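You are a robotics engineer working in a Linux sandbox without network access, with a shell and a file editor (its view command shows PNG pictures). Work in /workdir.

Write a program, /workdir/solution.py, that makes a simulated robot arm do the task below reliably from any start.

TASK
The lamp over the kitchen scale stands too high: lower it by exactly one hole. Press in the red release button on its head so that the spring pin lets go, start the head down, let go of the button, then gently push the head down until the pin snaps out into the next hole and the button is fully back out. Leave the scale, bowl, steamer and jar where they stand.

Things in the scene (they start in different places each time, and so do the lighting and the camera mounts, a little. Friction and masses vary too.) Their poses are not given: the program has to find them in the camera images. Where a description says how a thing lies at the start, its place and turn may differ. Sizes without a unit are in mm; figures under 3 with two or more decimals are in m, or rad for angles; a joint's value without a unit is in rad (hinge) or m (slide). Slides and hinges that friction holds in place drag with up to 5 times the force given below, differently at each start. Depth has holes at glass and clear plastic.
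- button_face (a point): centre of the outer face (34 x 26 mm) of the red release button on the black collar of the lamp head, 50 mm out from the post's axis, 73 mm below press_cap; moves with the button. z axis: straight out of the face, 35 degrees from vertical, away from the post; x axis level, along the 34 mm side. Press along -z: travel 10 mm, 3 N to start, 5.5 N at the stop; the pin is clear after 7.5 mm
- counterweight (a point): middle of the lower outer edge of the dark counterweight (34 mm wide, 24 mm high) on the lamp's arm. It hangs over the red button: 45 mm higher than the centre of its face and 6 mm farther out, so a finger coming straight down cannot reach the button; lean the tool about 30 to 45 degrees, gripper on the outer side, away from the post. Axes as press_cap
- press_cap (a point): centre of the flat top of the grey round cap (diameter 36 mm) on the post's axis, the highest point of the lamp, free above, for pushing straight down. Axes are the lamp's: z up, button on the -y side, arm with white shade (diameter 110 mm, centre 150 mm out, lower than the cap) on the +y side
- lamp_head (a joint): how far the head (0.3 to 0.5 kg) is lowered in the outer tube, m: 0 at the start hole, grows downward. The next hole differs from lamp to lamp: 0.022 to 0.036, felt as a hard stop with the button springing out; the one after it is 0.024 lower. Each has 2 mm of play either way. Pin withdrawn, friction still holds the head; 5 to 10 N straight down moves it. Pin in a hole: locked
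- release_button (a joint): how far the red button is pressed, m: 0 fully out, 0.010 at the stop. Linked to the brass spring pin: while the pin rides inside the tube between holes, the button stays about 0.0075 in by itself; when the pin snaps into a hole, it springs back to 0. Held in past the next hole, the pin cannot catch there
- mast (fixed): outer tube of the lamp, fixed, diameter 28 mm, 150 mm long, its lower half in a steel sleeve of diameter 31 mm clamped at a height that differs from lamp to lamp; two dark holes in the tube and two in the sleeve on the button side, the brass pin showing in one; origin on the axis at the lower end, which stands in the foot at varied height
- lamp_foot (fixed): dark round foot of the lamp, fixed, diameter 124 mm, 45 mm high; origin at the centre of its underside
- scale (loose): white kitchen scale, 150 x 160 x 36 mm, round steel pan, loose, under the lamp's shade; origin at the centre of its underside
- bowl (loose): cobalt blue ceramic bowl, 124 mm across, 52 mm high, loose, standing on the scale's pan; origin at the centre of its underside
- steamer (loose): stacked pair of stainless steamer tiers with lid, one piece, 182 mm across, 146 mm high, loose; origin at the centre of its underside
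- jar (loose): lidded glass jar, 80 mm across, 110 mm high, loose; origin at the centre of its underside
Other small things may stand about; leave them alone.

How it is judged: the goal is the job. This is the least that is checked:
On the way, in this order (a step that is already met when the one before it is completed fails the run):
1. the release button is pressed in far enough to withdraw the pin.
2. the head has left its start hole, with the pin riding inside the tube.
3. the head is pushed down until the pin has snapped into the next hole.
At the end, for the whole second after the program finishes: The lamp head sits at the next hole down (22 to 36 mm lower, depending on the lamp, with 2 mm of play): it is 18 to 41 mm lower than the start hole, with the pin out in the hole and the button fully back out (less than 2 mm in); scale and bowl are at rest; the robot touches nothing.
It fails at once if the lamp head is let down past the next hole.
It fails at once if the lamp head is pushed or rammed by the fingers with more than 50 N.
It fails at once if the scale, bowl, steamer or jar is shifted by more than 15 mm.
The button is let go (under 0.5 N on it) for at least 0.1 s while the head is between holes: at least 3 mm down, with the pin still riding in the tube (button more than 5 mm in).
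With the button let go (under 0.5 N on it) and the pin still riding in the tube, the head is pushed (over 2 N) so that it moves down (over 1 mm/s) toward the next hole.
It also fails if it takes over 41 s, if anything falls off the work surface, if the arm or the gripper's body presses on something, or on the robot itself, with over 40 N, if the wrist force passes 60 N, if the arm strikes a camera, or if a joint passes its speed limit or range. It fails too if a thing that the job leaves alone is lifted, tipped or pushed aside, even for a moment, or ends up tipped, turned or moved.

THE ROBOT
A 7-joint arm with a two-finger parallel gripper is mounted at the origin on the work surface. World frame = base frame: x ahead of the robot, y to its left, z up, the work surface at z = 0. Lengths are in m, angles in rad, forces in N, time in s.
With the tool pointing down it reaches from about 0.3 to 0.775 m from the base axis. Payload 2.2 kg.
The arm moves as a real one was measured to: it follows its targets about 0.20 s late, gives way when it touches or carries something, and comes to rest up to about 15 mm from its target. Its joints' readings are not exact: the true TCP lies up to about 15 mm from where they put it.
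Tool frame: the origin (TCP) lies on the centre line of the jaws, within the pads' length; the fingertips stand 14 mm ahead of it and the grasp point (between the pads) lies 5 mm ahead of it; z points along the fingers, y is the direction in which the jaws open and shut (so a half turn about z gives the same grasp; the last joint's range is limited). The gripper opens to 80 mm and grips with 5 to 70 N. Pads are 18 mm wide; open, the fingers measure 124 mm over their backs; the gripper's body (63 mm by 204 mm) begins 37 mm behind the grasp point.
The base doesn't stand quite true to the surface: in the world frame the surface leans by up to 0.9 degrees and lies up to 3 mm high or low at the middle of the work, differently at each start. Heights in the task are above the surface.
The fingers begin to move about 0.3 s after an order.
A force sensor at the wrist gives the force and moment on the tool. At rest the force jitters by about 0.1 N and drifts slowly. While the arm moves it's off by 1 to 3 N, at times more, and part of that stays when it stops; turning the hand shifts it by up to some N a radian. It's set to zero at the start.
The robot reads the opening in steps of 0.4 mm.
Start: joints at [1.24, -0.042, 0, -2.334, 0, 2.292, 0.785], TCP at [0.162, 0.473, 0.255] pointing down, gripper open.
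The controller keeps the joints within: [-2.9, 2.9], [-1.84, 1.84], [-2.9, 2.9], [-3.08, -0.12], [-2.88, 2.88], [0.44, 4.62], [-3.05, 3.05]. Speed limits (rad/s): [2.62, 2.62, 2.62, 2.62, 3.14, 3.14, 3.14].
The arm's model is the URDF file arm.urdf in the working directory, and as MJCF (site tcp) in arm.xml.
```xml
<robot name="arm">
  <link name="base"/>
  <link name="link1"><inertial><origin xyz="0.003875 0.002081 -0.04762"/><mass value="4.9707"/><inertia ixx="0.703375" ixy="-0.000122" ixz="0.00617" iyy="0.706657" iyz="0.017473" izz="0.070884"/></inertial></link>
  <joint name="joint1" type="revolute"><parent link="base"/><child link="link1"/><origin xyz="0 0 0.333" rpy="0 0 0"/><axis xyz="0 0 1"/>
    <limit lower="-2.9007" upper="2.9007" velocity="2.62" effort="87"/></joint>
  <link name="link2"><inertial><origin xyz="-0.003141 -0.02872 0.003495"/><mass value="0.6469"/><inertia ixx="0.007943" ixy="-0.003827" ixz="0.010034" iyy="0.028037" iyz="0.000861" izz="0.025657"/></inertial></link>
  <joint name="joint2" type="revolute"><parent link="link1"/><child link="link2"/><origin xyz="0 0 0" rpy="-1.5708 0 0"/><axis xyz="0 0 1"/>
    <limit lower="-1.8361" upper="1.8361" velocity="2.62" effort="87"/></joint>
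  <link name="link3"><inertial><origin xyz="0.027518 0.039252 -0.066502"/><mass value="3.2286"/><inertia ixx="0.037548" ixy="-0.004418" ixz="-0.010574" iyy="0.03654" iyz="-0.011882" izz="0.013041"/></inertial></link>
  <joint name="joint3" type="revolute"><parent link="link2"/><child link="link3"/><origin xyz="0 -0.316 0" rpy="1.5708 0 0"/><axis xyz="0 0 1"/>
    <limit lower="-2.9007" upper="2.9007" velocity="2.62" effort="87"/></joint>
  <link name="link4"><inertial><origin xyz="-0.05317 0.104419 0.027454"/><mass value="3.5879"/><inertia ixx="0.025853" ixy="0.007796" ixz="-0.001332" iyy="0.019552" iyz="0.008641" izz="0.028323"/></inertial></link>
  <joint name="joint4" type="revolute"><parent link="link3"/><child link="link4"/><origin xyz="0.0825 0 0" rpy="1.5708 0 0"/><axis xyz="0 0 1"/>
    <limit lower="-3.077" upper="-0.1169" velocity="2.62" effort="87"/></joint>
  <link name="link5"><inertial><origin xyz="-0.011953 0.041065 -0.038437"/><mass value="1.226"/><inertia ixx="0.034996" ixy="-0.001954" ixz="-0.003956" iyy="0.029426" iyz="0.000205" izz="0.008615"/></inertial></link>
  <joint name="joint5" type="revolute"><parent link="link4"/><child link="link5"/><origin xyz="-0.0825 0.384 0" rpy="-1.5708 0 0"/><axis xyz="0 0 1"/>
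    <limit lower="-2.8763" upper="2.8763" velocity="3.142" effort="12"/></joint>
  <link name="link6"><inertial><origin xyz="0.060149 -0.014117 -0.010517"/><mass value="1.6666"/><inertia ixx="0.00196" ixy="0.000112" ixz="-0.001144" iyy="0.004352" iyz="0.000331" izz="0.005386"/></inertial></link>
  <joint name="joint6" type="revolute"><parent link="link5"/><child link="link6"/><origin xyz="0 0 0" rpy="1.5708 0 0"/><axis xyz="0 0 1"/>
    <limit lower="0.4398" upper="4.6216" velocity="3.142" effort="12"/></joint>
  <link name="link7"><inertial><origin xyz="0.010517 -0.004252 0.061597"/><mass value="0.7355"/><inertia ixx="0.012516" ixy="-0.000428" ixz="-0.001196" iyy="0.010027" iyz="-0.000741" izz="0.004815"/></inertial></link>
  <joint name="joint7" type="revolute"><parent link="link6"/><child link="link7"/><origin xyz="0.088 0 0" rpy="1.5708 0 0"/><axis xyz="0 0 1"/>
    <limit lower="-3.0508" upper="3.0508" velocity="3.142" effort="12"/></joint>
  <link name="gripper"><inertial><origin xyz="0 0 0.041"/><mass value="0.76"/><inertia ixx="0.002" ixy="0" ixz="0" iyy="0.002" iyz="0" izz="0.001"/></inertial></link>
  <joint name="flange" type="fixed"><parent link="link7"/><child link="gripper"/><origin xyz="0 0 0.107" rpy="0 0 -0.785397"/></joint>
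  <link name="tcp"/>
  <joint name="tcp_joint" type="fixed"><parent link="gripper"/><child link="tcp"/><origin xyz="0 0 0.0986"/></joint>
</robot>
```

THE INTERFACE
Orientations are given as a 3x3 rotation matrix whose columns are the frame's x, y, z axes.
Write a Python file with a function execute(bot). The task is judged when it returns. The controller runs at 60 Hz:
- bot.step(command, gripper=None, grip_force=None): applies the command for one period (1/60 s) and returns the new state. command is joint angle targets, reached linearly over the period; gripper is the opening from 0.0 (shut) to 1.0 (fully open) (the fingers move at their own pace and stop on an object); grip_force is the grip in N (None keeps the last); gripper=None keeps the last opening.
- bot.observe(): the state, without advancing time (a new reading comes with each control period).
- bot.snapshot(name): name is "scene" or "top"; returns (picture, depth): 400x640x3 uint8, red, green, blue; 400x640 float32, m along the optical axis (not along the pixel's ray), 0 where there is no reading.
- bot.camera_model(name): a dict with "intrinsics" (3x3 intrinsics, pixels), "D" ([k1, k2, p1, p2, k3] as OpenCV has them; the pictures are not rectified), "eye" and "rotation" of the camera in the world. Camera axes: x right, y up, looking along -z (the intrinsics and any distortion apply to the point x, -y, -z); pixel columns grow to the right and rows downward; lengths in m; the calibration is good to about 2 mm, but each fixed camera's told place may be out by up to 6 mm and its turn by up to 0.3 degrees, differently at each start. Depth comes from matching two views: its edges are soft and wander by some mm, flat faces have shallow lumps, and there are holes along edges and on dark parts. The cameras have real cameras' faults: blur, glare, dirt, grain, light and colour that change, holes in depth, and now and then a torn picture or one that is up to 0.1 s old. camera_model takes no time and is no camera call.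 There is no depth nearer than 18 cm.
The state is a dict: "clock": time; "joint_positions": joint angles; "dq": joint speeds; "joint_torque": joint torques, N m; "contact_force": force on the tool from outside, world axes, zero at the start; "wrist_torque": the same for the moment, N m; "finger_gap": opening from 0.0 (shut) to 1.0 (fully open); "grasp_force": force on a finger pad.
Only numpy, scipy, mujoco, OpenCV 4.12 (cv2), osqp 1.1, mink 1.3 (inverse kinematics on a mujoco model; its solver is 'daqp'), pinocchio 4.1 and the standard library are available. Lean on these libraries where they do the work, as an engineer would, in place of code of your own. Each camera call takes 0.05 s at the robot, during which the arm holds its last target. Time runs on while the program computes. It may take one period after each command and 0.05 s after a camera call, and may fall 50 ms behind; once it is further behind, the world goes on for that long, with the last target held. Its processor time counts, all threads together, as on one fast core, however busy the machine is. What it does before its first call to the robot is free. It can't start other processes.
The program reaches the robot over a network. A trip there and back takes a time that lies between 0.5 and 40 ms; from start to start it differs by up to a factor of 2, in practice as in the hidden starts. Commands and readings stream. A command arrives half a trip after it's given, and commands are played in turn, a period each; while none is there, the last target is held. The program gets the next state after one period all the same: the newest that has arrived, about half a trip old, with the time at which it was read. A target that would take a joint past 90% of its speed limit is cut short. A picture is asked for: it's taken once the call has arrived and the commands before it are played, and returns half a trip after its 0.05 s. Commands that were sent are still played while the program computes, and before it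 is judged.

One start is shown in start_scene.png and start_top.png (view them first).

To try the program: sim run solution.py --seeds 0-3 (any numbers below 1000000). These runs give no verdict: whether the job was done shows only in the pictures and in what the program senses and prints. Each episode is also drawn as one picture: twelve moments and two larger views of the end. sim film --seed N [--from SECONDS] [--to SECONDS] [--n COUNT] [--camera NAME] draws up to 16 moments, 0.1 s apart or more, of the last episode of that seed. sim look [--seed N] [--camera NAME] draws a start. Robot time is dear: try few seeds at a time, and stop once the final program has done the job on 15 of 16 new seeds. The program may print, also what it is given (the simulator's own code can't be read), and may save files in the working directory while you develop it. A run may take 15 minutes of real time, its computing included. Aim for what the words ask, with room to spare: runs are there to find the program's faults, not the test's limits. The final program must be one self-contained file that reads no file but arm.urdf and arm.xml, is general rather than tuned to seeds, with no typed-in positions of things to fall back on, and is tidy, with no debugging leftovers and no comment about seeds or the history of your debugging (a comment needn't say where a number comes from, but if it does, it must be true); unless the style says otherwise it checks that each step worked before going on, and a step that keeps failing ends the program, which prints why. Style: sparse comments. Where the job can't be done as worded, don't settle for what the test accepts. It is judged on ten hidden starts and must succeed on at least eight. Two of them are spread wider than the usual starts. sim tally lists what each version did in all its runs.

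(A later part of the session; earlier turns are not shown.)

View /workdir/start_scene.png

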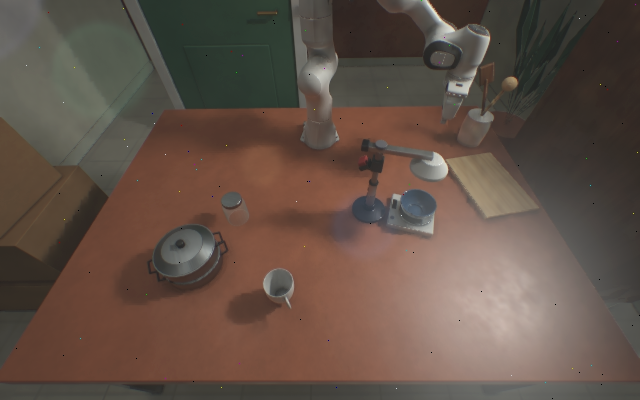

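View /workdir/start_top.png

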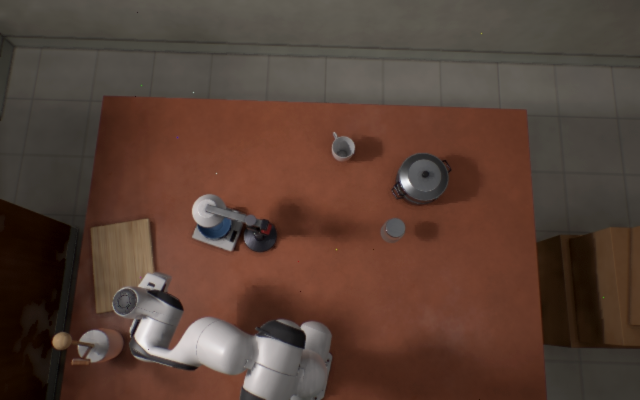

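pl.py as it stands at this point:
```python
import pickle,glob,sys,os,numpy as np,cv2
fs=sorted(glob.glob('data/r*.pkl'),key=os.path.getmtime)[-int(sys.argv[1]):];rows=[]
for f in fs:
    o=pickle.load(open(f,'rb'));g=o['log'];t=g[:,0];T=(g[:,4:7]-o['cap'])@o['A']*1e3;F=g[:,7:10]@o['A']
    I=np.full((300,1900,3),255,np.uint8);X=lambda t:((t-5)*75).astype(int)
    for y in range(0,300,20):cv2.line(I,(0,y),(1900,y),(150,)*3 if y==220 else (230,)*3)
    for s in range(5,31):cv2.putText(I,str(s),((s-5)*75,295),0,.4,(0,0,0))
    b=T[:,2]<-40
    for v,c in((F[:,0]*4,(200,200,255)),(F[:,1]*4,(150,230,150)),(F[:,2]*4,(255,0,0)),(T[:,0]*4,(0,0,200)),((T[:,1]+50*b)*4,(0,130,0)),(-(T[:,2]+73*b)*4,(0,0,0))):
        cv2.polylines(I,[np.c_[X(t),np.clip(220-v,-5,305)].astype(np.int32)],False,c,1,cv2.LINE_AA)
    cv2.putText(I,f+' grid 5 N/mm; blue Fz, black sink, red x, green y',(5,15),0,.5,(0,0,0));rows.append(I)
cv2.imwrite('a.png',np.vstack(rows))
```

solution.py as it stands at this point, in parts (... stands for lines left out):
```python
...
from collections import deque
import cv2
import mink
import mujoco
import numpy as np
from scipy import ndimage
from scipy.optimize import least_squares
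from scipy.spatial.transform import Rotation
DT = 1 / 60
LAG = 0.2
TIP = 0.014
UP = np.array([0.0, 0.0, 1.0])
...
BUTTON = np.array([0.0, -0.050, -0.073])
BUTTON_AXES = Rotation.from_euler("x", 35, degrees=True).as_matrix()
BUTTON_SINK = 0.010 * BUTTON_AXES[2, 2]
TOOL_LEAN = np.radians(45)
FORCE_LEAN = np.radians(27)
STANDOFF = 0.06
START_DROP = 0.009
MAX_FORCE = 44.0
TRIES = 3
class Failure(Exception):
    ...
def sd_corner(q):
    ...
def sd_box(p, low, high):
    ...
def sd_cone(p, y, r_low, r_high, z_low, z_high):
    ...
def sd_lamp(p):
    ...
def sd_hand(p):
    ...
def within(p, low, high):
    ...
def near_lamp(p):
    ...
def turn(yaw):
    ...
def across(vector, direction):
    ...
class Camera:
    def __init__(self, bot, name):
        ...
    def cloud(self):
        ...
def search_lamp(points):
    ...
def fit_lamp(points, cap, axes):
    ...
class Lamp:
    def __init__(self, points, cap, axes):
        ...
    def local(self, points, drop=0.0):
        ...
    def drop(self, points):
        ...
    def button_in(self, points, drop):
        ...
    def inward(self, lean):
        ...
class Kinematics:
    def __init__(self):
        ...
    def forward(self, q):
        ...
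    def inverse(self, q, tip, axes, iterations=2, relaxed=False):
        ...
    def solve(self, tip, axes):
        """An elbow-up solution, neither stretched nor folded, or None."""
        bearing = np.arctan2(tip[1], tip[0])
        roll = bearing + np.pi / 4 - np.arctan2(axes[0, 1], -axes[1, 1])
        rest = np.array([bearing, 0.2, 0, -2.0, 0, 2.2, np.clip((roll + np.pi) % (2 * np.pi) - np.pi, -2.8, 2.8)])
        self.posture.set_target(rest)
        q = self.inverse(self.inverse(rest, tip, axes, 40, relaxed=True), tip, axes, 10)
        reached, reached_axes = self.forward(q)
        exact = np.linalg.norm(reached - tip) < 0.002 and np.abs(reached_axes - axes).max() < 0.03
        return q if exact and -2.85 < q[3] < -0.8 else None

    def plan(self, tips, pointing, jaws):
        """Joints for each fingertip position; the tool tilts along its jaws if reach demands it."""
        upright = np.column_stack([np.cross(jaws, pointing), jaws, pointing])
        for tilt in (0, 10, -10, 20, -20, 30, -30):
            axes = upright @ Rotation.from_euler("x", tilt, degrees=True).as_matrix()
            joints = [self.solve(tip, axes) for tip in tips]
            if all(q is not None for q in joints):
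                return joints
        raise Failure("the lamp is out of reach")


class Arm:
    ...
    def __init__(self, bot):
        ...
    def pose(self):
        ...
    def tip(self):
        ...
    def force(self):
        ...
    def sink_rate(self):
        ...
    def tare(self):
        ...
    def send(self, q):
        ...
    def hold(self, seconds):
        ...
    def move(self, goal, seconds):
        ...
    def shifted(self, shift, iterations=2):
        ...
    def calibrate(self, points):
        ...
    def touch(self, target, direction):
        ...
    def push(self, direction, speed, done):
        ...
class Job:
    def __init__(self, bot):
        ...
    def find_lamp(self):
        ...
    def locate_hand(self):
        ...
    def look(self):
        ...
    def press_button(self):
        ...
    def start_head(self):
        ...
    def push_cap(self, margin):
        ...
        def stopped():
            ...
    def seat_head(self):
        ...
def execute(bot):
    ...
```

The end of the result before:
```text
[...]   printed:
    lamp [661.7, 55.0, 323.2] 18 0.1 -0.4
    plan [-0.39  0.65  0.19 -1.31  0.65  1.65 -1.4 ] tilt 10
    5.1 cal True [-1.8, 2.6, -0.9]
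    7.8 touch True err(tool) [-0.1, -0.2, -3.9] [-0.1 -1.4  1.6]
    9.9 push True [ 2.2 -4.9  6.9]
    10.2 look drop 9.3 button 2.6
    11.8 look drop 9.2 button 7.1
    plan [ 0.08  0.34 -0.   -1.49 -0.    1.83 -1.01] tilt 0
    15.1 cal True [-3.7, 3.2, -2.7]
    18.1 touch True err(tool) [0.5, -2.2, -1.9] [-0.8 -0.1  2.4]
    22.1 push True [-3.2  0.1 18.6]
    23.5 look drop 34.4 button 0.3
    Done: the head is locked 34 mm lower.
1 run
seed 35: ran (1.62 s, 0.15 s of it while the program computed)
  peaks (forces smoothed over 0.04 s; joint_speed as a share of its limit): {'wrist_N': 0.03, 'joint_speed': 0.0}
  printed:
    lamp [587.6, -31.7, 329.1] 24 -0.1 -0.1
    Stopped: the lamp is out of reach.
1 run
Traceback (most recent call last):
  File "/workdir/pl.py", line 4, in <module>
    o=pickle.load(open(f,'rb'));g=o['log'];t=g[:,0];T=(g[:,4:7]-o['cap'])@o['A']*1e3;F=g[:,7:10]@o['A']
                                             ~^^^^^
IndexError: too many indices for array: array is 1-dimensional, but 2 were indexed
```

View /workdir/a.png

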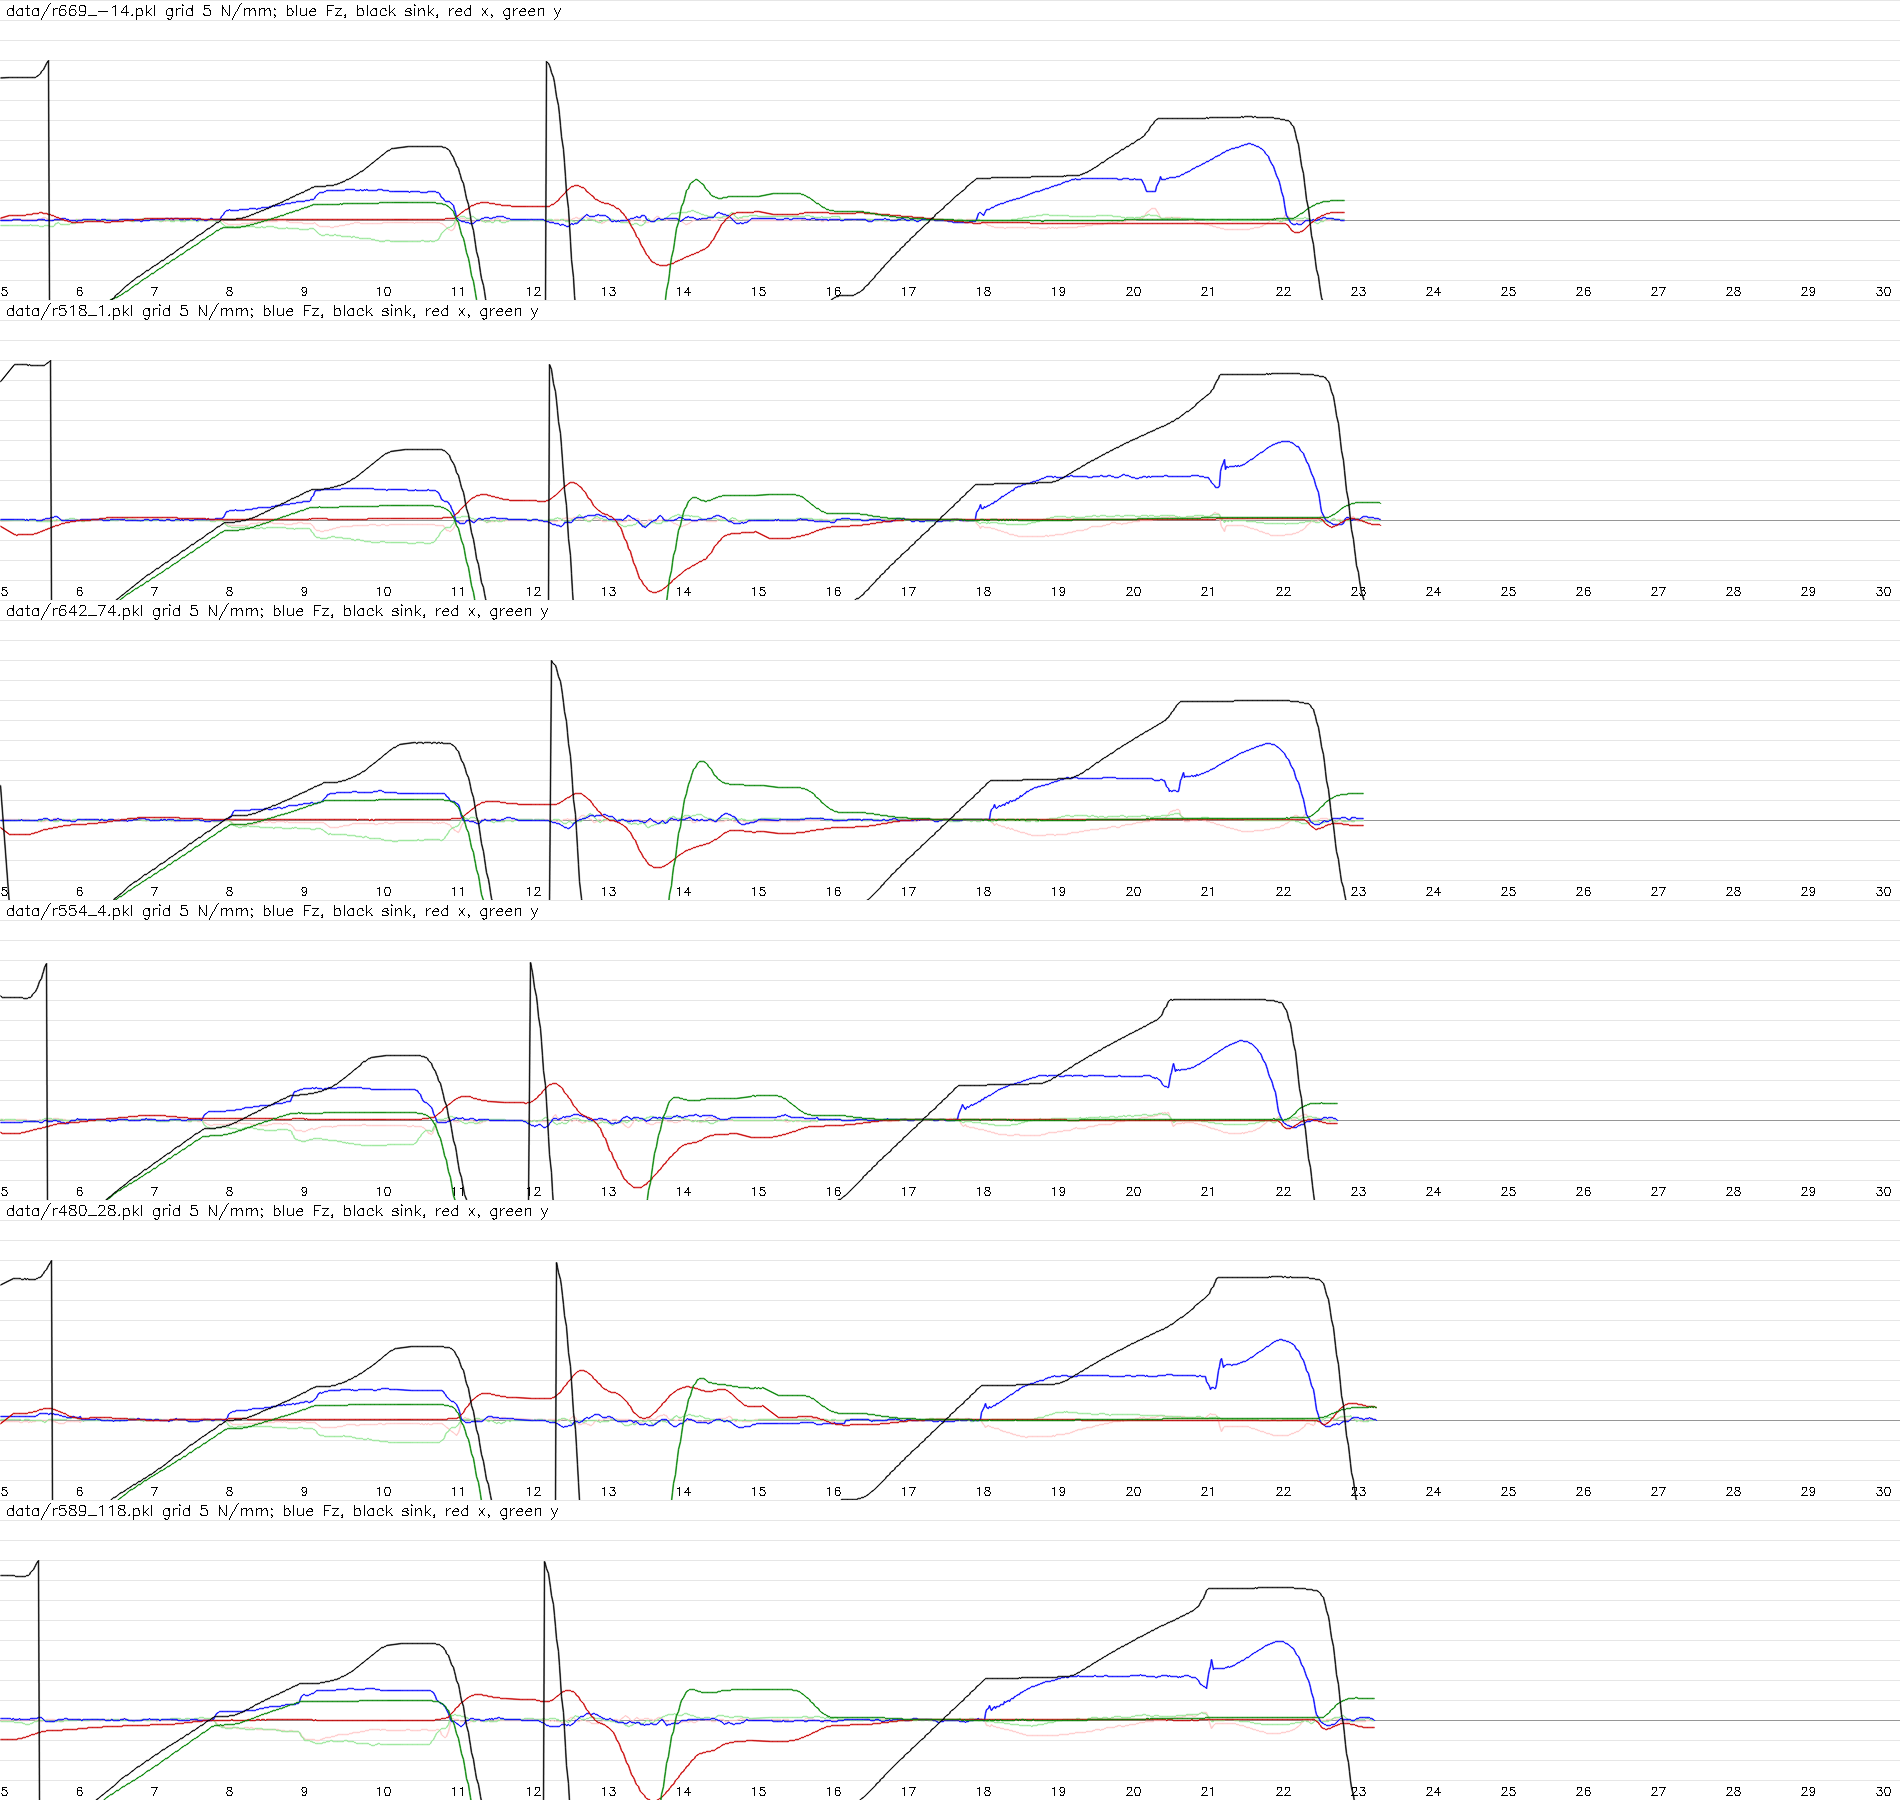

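```bash
cd /workdir; sed -i 's/for tilt in (25,)/for tilt in (-25,)/' inj.py; sim run inj.py --seeds 35-35; python3 pl.py 3; sim film --seed 28 --from 7 --to 10 --n 4
cat > t6.py <<'E'
from solution import *
K=Kinematics();l=Lamp.__new__(Lamp)
for y in(-.12,0,.15,.3):
  for x in(.38,.42,.46,.55,.62,.68,.72,.76):
    r=[]
    for yaw in range(-65,66,10):
        l.axes=turn(np.radians(yaw));l.cap=np.array([x,y,.34]);pt=l.inward(TOOL_LEAN);ready=l.cap+l.axes@BUTTON-STANDOFF*pt;above=np.r_[ready[:2],.43]
        try:
            qa,qr=K.plan([above,ready],pt,l.axes[:,0]);qb,qc=K.plan([l.cap+.08*UP,l.cap+.04*UP],-UP,l.axes[:,0]);r.append('%4.0f'%np.degrees(np.arcsin(K.forward(qr)[1][:,2]@l.axes[:,0]))+('!' if abs(qa-qr).max()>.8 else ' '))
        except Failure:r.append('   X ')
    print(f'{x:.2f} {y:5.2f}',*r)
E
python3 t6.py
```

View /workdir/a.png

```text
seed 35: ran (38.32 s, 0.37 s of it while the program computed)
  peaks (forces smoothed over 0.04 s; joint_speed as a share of its limit): {'wrist_N': 24.16, 'joint_speed': 0.54}
  printed:
    lamp [587.6, -31.7, 329.1] 24 -0.1 -0.1
    plan [-0.54  0.43  0.14 -1.65  0.79  1.73 -1.71] tilt 25
    5.3 cal True [2.7, -0.3, -0.4]
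    9.1 touch False err(tool) [0.9, -0.5, 14.2] [-0.2  0.   0.2]
    10.5 look drop 0.1 button -0.8
    11.1 cal True [2.7, -0.4, -0.3]
    13.9 touch True err(tool) [0.9, -1.0, -7.2] [-1.1 -1.7  1.9]
    16.2 push True [ 2.3 -5.1  8.1]
    16.4 look drop 8.9 button 8.6
    18.0 look drop 8.9 button 7.1
    plan [-0.07 -0.1  -0.02 -2.18  0.33  2.44 -1.52] tilt 25
    21.3 cal True [1.2, -0.0, -2.8]
    23.9 touch True err(tool) [-0.2, 2.9, -6.2] [-1.1  0.1  2.4]
    27.5 push True [-4.1  0.5 19.6]
    28.9 look drop 25.8 button 0.6
    29.5 cal True [0.9, 0.0, -2.8]
    32.4 touch True err(tool) [-1.0, 2.4, -6.5] [-1.1 -0.1  2.3]
    35.4 push True [-3.  -0.  23.6]
    36.8 look drop 25.9 button 0.7
    Done: the head is locked 26 mm lower.
seed 35 drawn, picture: /workdir/pics/film_23_35.png
1 run
picture: /workdir/pics/part_0_28.png
0.38 -0.12  -20    -0    -0    -0     0     0     0     0     0     0     0     0     0     0 
0.42 -0.12  -10    -0    -0    -0     0     0     0     0     0     0     0     0     0     0 
0.46 -0.12   -0    -0    -0    -0     0     0     0     0     0     0     0     0    10    20 
0.55 -0.12   -0    -0    -0    -0    -0     0     0     0     0    10    20    30     X     X 
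0.62 -0.12   -0    -0    -0    -0     0     0     0    10    20    30     X     X     X     X 
0.68 -0.12   -0    -0    -0    -0     0     0    10    20    30     X     X     X     X     X 
0.72 -0.12   -0    -0    -0    -0     0    10    20    30     X     X     X     X     X     X 
0.76 -0.12   -0    -0    -0     0     0    10    20    30     X     X     X     X     X     X 
0.38  0.00    X   -30   -20    -0    -0    -0     0     0     0     0     0     0     0     0 
0.42  0.00  -30   -20   -10    -0    -0    -0     0     0     0     0     0     0     0     0 
0.46  0.00  -20   -10    -0    -0    -0    -0     0     0     0     0     0     0     0     0 
0.55  0.00   -0    -0    -0    -0    -0    -0     0     0     0     0    10    20    30     X 
0.62  0.00   -0    -0    -0    -0    -0    -0     0     0     0    10    20    30     X     X 
0.68  0.00   -0    -0    -0    -0    -0     0     0    10    20    30     X     X     X     X 
0.72  0.00   -0    -0    -0    -0    -0     0     0    10    20     X     X     X     X     X 
0.76  0.00    0    -0    -0    -0     0     0    10    20    30     X     X     X     X     X 
0.38  0.15    X     X     X   -20   -10    -0    -0    -0     0     0     0     0     0     0 
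0.42  0.15    X     X   -30   -10    -0    -0    -0    -0     0     0     0     0     0     0 
0.46  0.15    X   -30   -10    -0    -0    -0    -0    -0     0     0     0     0     0     0 
0.55  0.15    0    -0    -0    -0    -0    -0    -0     0     0     0     0    10    20    30 
0.62  0.15    0!   -0    -0    -0    -0    -0    -0     0     0     0    10    20    30     X 
0.68  0.15    0    -0    -0    -0    -0    -0     0     0    10    20    30     X     X     X 
0.72  0.15    0     0    -0    -0    -0    -0     0    10    20    30     X     X     X     X 
0.76  0.15    X     0    -0    -0    -0     0     0    10    20     X     X     X     X     X 
0.38  0.30   30     X     X   -30   -10    -0    -0    -0    -0    -0     0     0     0     0 
0.42  0.30   20   -30   -20   -10    -0    -0    -0    -0    -0     0     0     0     0     0 
0.46  0.30   10   -20   -10    -0    -0    -0    -0    -0    -0     0     0     0     0     0 
0.55  0.30   -0     0    -0    -0    -0    -0    -0    -0     0     0     0    10    20    30 
0.62  0.30   -0     0    -0    -0    -0    -0    -0    -0     0     0    10    20    30     X 
0.68  0.30    X     0     0    -0    -0    -0    -0     0     0    20    30     X     X     X 
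0.72  0.30    X     X     X    -0    -0    -0    -0     0    10    20     X     X     X     X 
0.76  0.30    X     X     X     X    -0    -0     0    10    20    30     X     X     X     X
```

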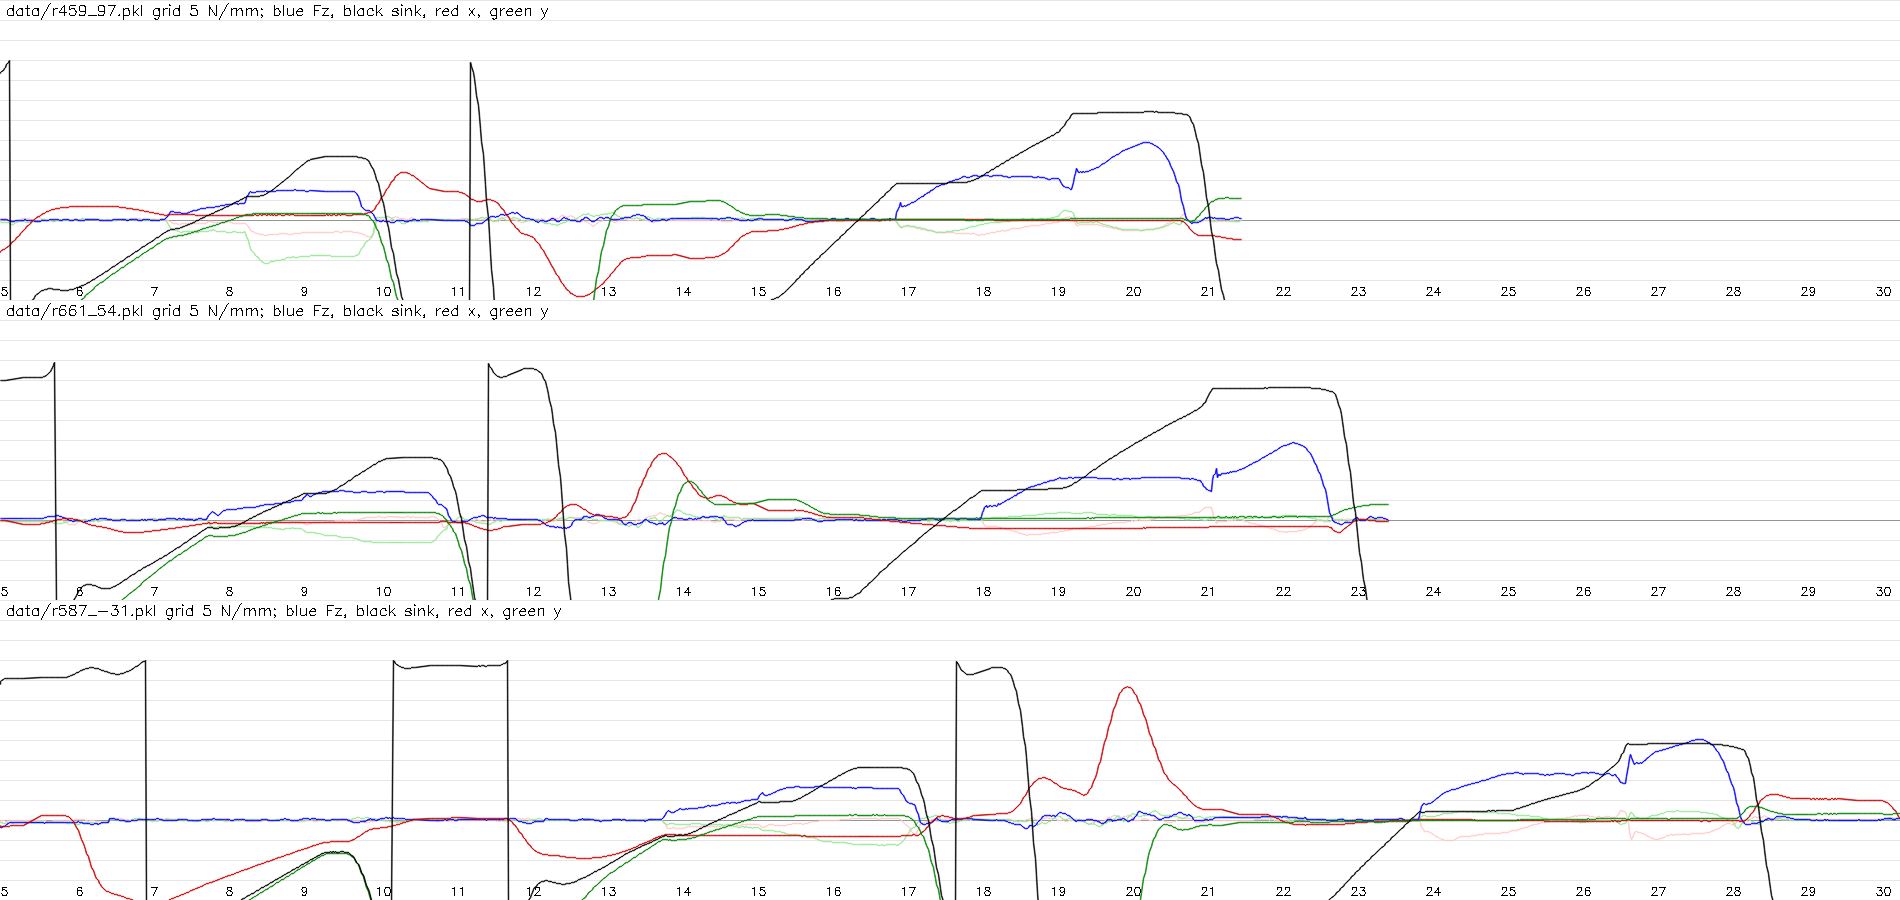

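```bash
cd /workdir; python3 - <<'E'
s=open('solution.py').read()
def rep(a,b):
    global s
    assert s.count(a)==1,a
    s=s.replace(a,b)
rep('"""An elbow-up solution, neither stretched nor folded, or None."""','"""An elbow-up solution, or None."""')
rep("return q if exact and -2.85 < q[3] < -0.8 else None","return q if exact else None")
rep('''        for tilt in (0, 10, -10, 20, -20, 30, -30):
            axes = upright @ Rotation.from_euler("x", tilt, degrees=True).as_matrix()
            joints = [self.solve(tip, axes) for tip in tips]
            if all(q is not None for q in joints):
                return joints
''','''        for folded, stretched in ((-2.85, -0.8), (-3.0, -0.5)):
            for tilt in (0, 10, -10, 20, -20, 30, -30, 36, -36):
                axes = upright @ Rotation.from_euler("x", tilt, degrees=True).as_matrix()
                joints = [self.solve(tip, axes) for tip in tips]
                if all(q is not None and folded < q[3] < stretched for q in joints):
                    return joints
''')
open('solution.py','w').write(s)
E
python3 t6.py; sim run solution.py --seeds 100-107
```

```text
0.38 -0.12  -20    -0    -0    -0     0     0     0     0     0     0     0     0     0     0 
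0.42 -0.12  -10    -0    -0    -0     0     0     0     0     0     0     0     0     0     0 
0.46 -0.12   -0    -0    -0    -0     0     0     0     0     0     0     0     0    10    20 
0.55 -0.12   -0    -0    -0    -0    -0     0     0     0     0    10    20    30    36     X 
0.62 -0.12   -0    -0    -0    -0     0     0     0    10    20    30    36     X     X     X 
0.68 -0.12   -0    -0    -0    -0     0     0    10    20    30    36     X     X     X     X 
0.72 -0.12   -0    -0    -0    -0     0    10    20    30    36     X     X     X     X     X 
0.76 -0.12   -0    -0    -0     0     0    10    20    30     X     X     X     X     X     X 
0.38  0.00  -36   -30   -20    -0    -0    -0     0     0     0     0     0     0     0     0 
0.42  0.00  -30   -20   -10    -0    -0    -0     0     0     0     0     0     0     0     0 
0.46  0.00  -20   -10    -0    -0    -0    -0     0     0     0     0     0     0     0     0 
0.55  0.00   -0    -0    -0    -0    -0    -0     0     0     0     0    10    20    30    36 
0.62  0.00   -0    -0    -0    -0    -0    -0     0     0     0    10    20    30     X     X 
0.68  0.00   -0    -0    -0    -0    -0     0     0    10    20    30    36     X     X     X 
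0.72  0.00   -0    -0    -0    -0    -0     0     0    10    20    36     X     X     X     X 
0.76  0.00    0    -0    -0    -0     0     0    10    20    30     X     X     X     X     X 
0.38  0.15    X    20!  -36   -20   -10    -0    -0    -0     0     0     0     0     0     0 
0.42  0.15  -30   -36   -30   -10    -0    -0    -0    -0     0     0     0     0     0     0 
0.46  0.15  -36   -30   -10    -0    -0    -0    -0    -0     0     0     0     0     0     0 
0.55  0.15    0    -0    -0    -0    -0    -0    -0     0     0     0     0    10    20    30 
0.62  0.15    0!   -0    -0    -0    -0    -0    -0     0     0     0    10    20    30     X 
0.68  0.15    0    -0    -0    -0    -0    -0     0     0    10    20    30    36     X     X 
0.72  0.15    0     0    -0    -0    -0    -0     0    10    20    30    36     X     X     X 
0.76  0.15    0     0    -0    -0    -0     0     0    10    20    36     X     X     X     X 
0.38  0.30   30     0!  -36   -30   -10    -0    -0    -0    -0    -0     0     0     0     0 
0.42  0.30   20   -30   -20   -10    -0    -0    -0    -0    -0     0     0     0     0     0 
0.46  0.30   10   -20   -10    -0    -0    -0    -0    -0    -0     0     0     0     0     0 
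0.55  0.30   -0     0    -0    -0    -0    -0    -0    -0     0     0     0    10    20    30 
0.62  0.30   -0     0    -0    -0    -0    -0    -0    -0     0     0    10    20    30    36 
0.68  0.30    0     0     0    -0    -0    -0    -0     0     0    20    30    36     X     X 
0.72  0.30    X     X     0    -0    -0    -0    -0     0    10    20    36     X     X     X 
0.76  0.30    X     X     X    -0    -0    -0     0    10    20    30     X     X     X     X 
seed 100: ran (24.59 s, 0.32 s of it while the program computed)
  peaks (forces smoothed over 0.04 s; joint_speed as a share of its limit): {'wrist_N': 19.76, 'joint_speed': 0.57}
  printed:
    Done: the head is locked 36 mm lower.
seed 101: ran (25.11 s, 0.43 s of it while the program computed)
  peaks (forces smoothed over 0.04 s; joint_speed as a share of its limit): {'wrist_N': 19.25, 'joint_speed': 0.6}
  printed:
    Done: the head is locked 35 mm lower.
seed 102: ran (25.07 s, 0.34 s of it while the program computed)
  peaks (forces smoothed over 0.04 s; joint_speed as a share of its limit): {'wrist_N': 20.0, 'joint_speed': 0.54}
  printed:
    Done: the head is locked 35 mm lower.
seed 103: ran (25.16 s, 0.42 s of it while the program computed)
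  peaks (forces smoothed over 0.04 s; joint_speed as a share of its limit): {'wrist_N': 20.7, 'joint_speed': 0.54}
  printed:
    Done: the head is locked 32 mm lower.
seed 104: ran (24.51 s, 0.21 s of it while the program computed)
  peaks (forces smoothed over 0.04 s; joint_speed as a share of its limit): {'wrist_N': 19.68, 'joint_speed': 0.54}
  printed:
    Done: the head is locked 27 mm lower.
seed 105: ran (24.85 s, 0.16 s of it while the program computed)
  peaks (forces smoothed over 0.04 s; joint_speed as a share of its limit): {'wrist_N': 20.48, 'joint_speed': 0.54}
  printed:
    Done: the head is locked 34 mm lower.
seed 106: ran (25.46 s, 0.17 s of it while the program computed)
  peaks (forces smoothed over 0.04 s; joint_speed as a share of its limit): {'wrist_N': 21.05, 'joint_speed': 0.54}
  printed:
    Done: the head is locked 37 mm lower.
seed 107: ran (23.86 s, 0.24 s of it while the program computed)
  peaks (forces smoothed over 0.04 s; joint_speed as a share of its limit): {'wrist_N': 19.35, 'joint_speed': 0.54}
  printed:
    Done: the head is locked 27 mm lower.
seed 100 drawn, picture: /workdir/pics/film_31_100.png
seed 101 drawn, picture: /workdir/pics/film_31_101.png
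seed 102 drawn, picture: /workdir/pics/film_31_102.png
seed 103 drawn, picture: /workdir/pics/film_31_103.png
seed 104 drawn, picture: /workdir/pics/film_31_104.png
seed 105 drawn, picture: /workdir/pics/film_31_105.png
seed 106 drawn, picture: /workdir/pics/film_31_106.png
seed 107 drawn, picture: /workdir/pics/film_31_107.png
8 run
```

```bash
cd /workdir; sim run solution.py --seeds 108-115 | grep -v drawn; python3 -c "
import cv2,numpy as np,glob
I=[]
for s in range(100,116):
    im=cv2.imread(glob.glob(f'pics/film_*_{s}.png')[0]);a=cv2.resize(im[:225,:300],(300,225));b=cv2.resize(im[675:,600:],(300,225),interpolation=cv2.INTER_AREA)
    c=cv2.resize(im[800:1050,820:1080],(234,225))
    I.append(np.hstack([a,b,c]))
cv2.imwrite('b.png',np.vstack([np.hstack(I[i:i+2]) for i in range(0,16,2)]))"; sim tally; sed -n '/^class Job/,$p' solution.py
```

View /workdir/b.png

```text
seed 108: ran (24.55 s, 0.18 s of it while the program computed)
  peaks (forces smoothed over 0.04 s; joint_speed as a share of its limit): {'wrist_N': 19.36, 'joint_speed': 0.54}
  printed:
    Done: the head is locked 29 mm lower.
seed 109: ran (24.02 s, 0.32 s of it while the program computed)
  peaks (forces smoothed over 0.04 s; joint_speed as a share of its limit): {'wrist_N': 20.47, 'joint_speed': 0.54}
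  printed:
    Done: the head is locked 24 mm lower.
seed 110: ran (24.66 s, 0.07 s of it while the program computed)
  peaks (forces smoothed over 0.04 s; joint_speed as a share of its limit): {'wrist_N': 19.6, 'joint_speed': 0.58}
  printed:
    Done: the head is locked 32 mm lower.
seed 111: ran (24.77 s, 0.06 s of it while the program computed)
  peaks (forces smoothed over 0.04 s; joint_speed as a share of its limit): {'wrist_N': 19.94, 'joint_speed': 0.54}
  printed:
    Done: the head is locked 36 mm lower.
seed 112: ran (24.05 s, 0.17 s of it while the program computed)
  peaks (forces smoothed over 0.04 s; joint_speed as a share of its limit): {'wrist_N': 20.4, 'joint_speed': 0.54}
  printed:
    Done: the head is locked 28 mm lower.
seed 113: ran (24.77 s, 0.16 s of it while the program computed)
  peaks (forces smoothed over 0.04 s; joint_speed as a share of its limit): {'wrist_N': 21.06, 'joint_speed': 0.54}
  printed:
    Done: the head is locked 28 mm lower.
seed 114: ran (25.16 s, 0.2 s of it while the program computed)
  peaks (forces smoothed over 0.04 s; joint_speed as a share of its limit): {'wrist_N': 20.68, 'joint_speed': 0.54}
  printed:
    Done: the head is locked 37 mm lower.
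seed 115: ran (24.95 s, 0.17 s of it while the program computed)
  peaks (forces smoothed over 0.04 s; joint_speed as a share of its limit): {'wrist_N': 21.19, 'joint_speed': 0.54}
  printed:
    Done: the head is locked 33 mm lower.
8 run
version 1, cap.py: 1 runs, on seeds 0; peak wrist force 0 N, highest fall 0 mm, largest shift of a thing to be left alone 0 mm
version 2, cap.py: 7 runs, on seeds 1-7; peak wrist force 0 N, highest fall 0 mm, largest shift of a thing to be left alone 0 mm
version 3, e1.py: 3 runs, on seeds 0-2; peak wrist force 22 N, highest fall 0 mm, largest shift of a thing to be left alone 0 mm
version 4, dbg.py: 8 runs, on seeds 0-7; peak wrist force 20 N, highest fall 0 mm, largest shift of a thing to be left alone 0 mm
version 5, dbg.py: 2 runs, on seeds 28,31; peak wrist force 19 N, highest fall 0 mm, largest shift of a thing to be left alone 0 mm
version 6, inj.py: 1 runs, on seeds 35; peak wrist force 0 N, highest fall 0 mm, largest shift of a thing to be left alone 0 mm
version 7, inj.py: 1 runs, on seeds 35; peak wrist force 24 N, highest fall 0 mm, largest shift of a thing to be left alone 0 mm
version 8, solution.py as it stands: 16 runs, on seeds 100-115; peak wrist force 21 N, highest fall 0 mm, largest shift of a thing to be left alone 0 mm
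class Job:
    def __init__(self, bot):
        self.arm = Arm(bot)
        self.camera = Camera(bot, "scene")
        self.lamp = self.find_lamp()
        self.drop = 0.0
        self.drag = deque(maxlen=60)

    def find_lamp(self):
        tip, axes = self.arm.pose()
        for _ in range(TRIES):
            points = self.camera.cloud()
            points = points[(points[:, 2] < 0.45) & (np.hypot(points[:, 0], points[:, 1]) > 0.2)]
            points = points[sd_hand((points - tip) @ axes) > 0.03]
            for guess in search_lamp(points)[:4]:
                pose = fit_lamp(points, *guess)
                if pose:
                    return Lamp(points, *pose)
        raise Failure("the lamp was not found")

    def locate_hand(self):
        for _ in range(TRIES):
            self.arm.hold(0.4)
            points = self.camera.cloud()
            if self.arm.calibrate(points[sd_lamp(self.lamp.local(points, self.drop)) > 0.008]):
                return
        raise Failure("the hand was not found in the picture")

    def look(self):
        """Replace the felt drop by the seen one; return how far the button is in, or None."""
        points = self.camera.cloud()
        seen = self.lamp.drop(points)
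        if seen is not None:
            self.drop = seen
        return self.lamp.button_in(points, self.drop)

    def press_button(self):
        """Touch the button and push on until the head is between the holes, or will not move."""
        arm, lamp = self.arm, self.lamp
        face = lamp.cap + lamp.axes @ (BUTTON - 0.0015 * BUTTON_AXES[:, 1]) - self.drop * UP
        if not arm.touch(face, arm.pose()[1][:, 2]):
            return
        top = arm.tip()[2] - BUTTON_SINK + self.drop
        goal = top - START_DROP
        for _ in range(TRIES):
            moved = arm.push(lamp.inward(FORCE_LEAN), 0.016, lambda: arm.tip()[2] - LAG * arm.sink_rate() < goal)
            self.drag.append(arm.force()[2])
            arm.hold(0.25)
            self.drop = top - arm.tip()[2]
            self.look()
            if not moved or self.drop > 0.006:
                return
            goal = arm.tip()[2] - min(START_DROP - self.drop, 0.006)

    def start_head(self):
        arm, lamp = self.arm, self.lamp
        pointing = lamp.inward(TOOL_LEAN)
        ready = lamp.cap + lamp.axes @ BUTTON - STANDOFF * pointing
        above = np.r_[ready[:2], lamp.cap[2] + 0.09]
        q_above, q_ready = arm.kin.plan([above, ready], pointing, lamp.axes[:, 0])
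        arm.move(arm.shifted(max(0, above[2] + 0.02 - arm.tip()[2]) * UP, 20), 1.0)
        arm.move(q_above, 1.8)
        arm.move(q_ready, 1.0)
        for _ in range(TRIES):
            self.locate_hand()
            q_back = arm.shifted(ready - START_DROP * UP - arm.tip(), 10)
            self.press_button()
            arm.move(q_back, 1.2)
            arm.hold(0.2)
            self.look()
            if self.drop > 0.0045:
                arm.move(q_above, 0.9)
                return
        raise Failure("the head did not leave its hole")

    def push_cap(self, margin):
        """Push the cap until the head stands still under margin more than its drag; whether it did."""
        arm = self.arm
        if not arm.touch(self.lamp.cap - self.drop * UP, -UP):
            return False
        start = self.drop
        top = arm.tip()[2] + start

        def stopped():
            self.drop, force = top - arm.tip()[2], arm.force()[2]
            if arm.sink_rate() > 0.005 and self.drop > start + 0.002 and force > 4:
                self.drag.append(force)
            blocked = arm.sink_rate() < 0.002 and force > np.median(self.drag) + margin
            return self.drop > 0.045 or (self.drop > 0.017 and blocked)

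        return arm.push(-UP, 0.014, stopped)

    def seat_head(self):
        arm, lamp = self.arm, self.lamp
        q_above, q_ready = arm.kin.plan([lamp.cap + 0.08 * UP, lamp.cap + 0.04 * UP], -UP, lamp.axes[:, 0])
        arm.move(q_above, 1.3)
        arm.move(q_ready, 0.5)
        for attempt in range(TRIES):
            self.locate_hand()
            stopped = self.push_cap(margin=8 + 4 * attempt)
            arm.move(q_ready, 1.2)
            arm.hold(0.2)
            button = self.look()
            if self.drop > 0.042:
                raise Failure("the head went past the next hole")
            if self.drop > 0.018 and (stopped if button is None else button < 0.004):
                return
        raise Failure("the pin did not snap into the next hole")


def execute(bot):
    try:
        job = Job(bot)
        job.start_head()
        job.seat_head()
        print(f"Done: the head is locked {job.drop * 1000:.0f} mm lower.")
    except Failure as failure:
        print(f"Stopped: {failure}.")
```

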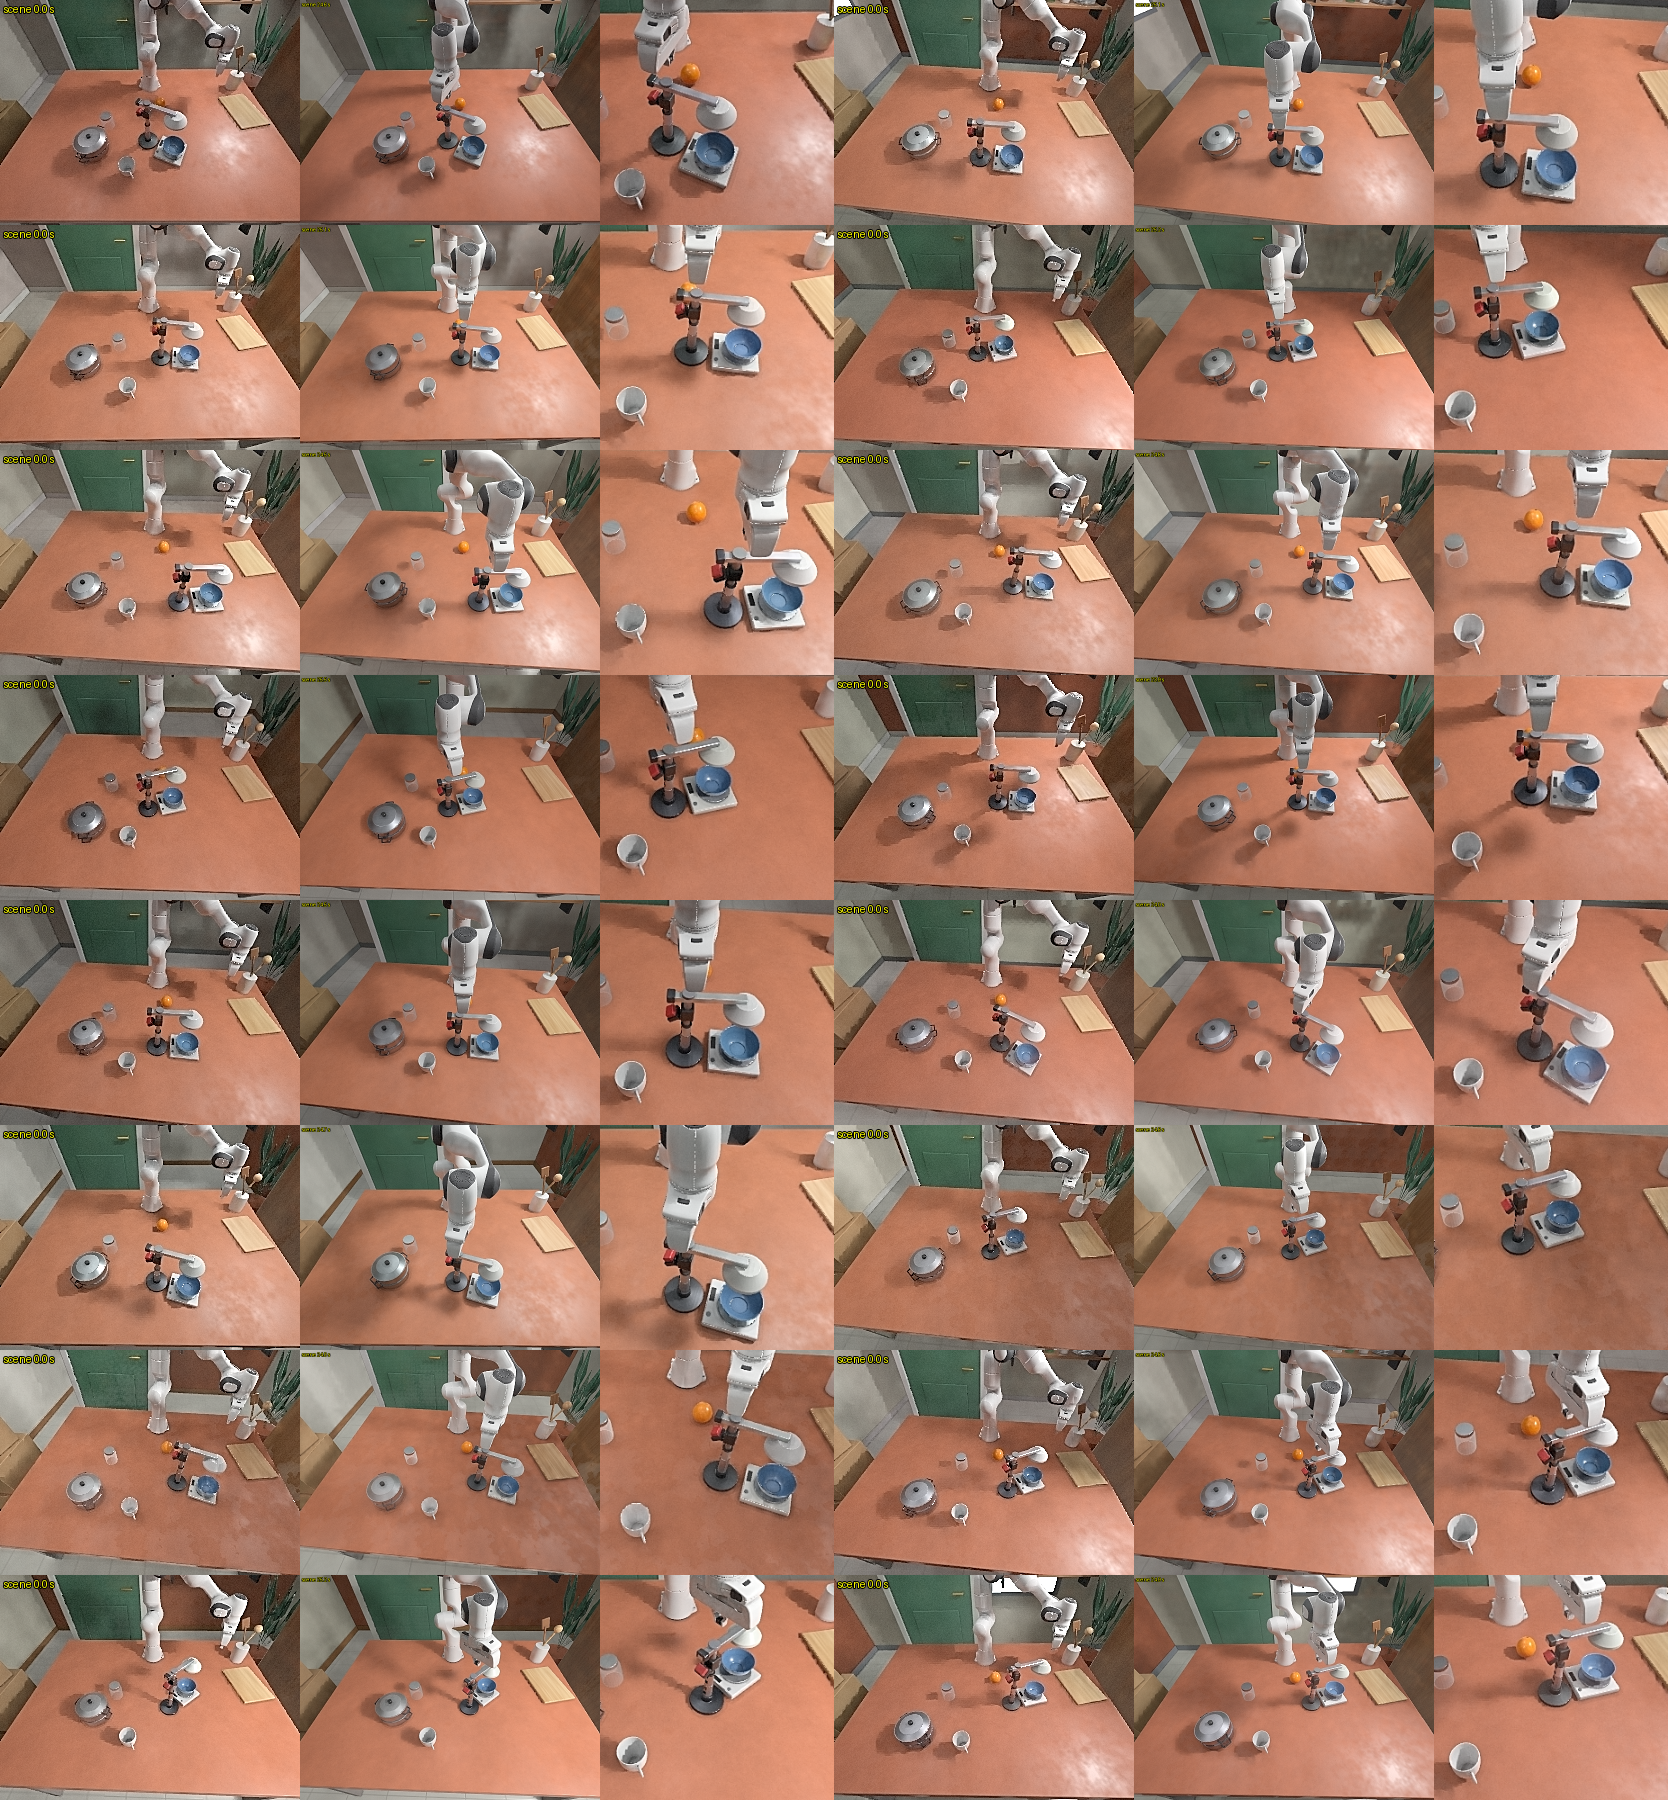

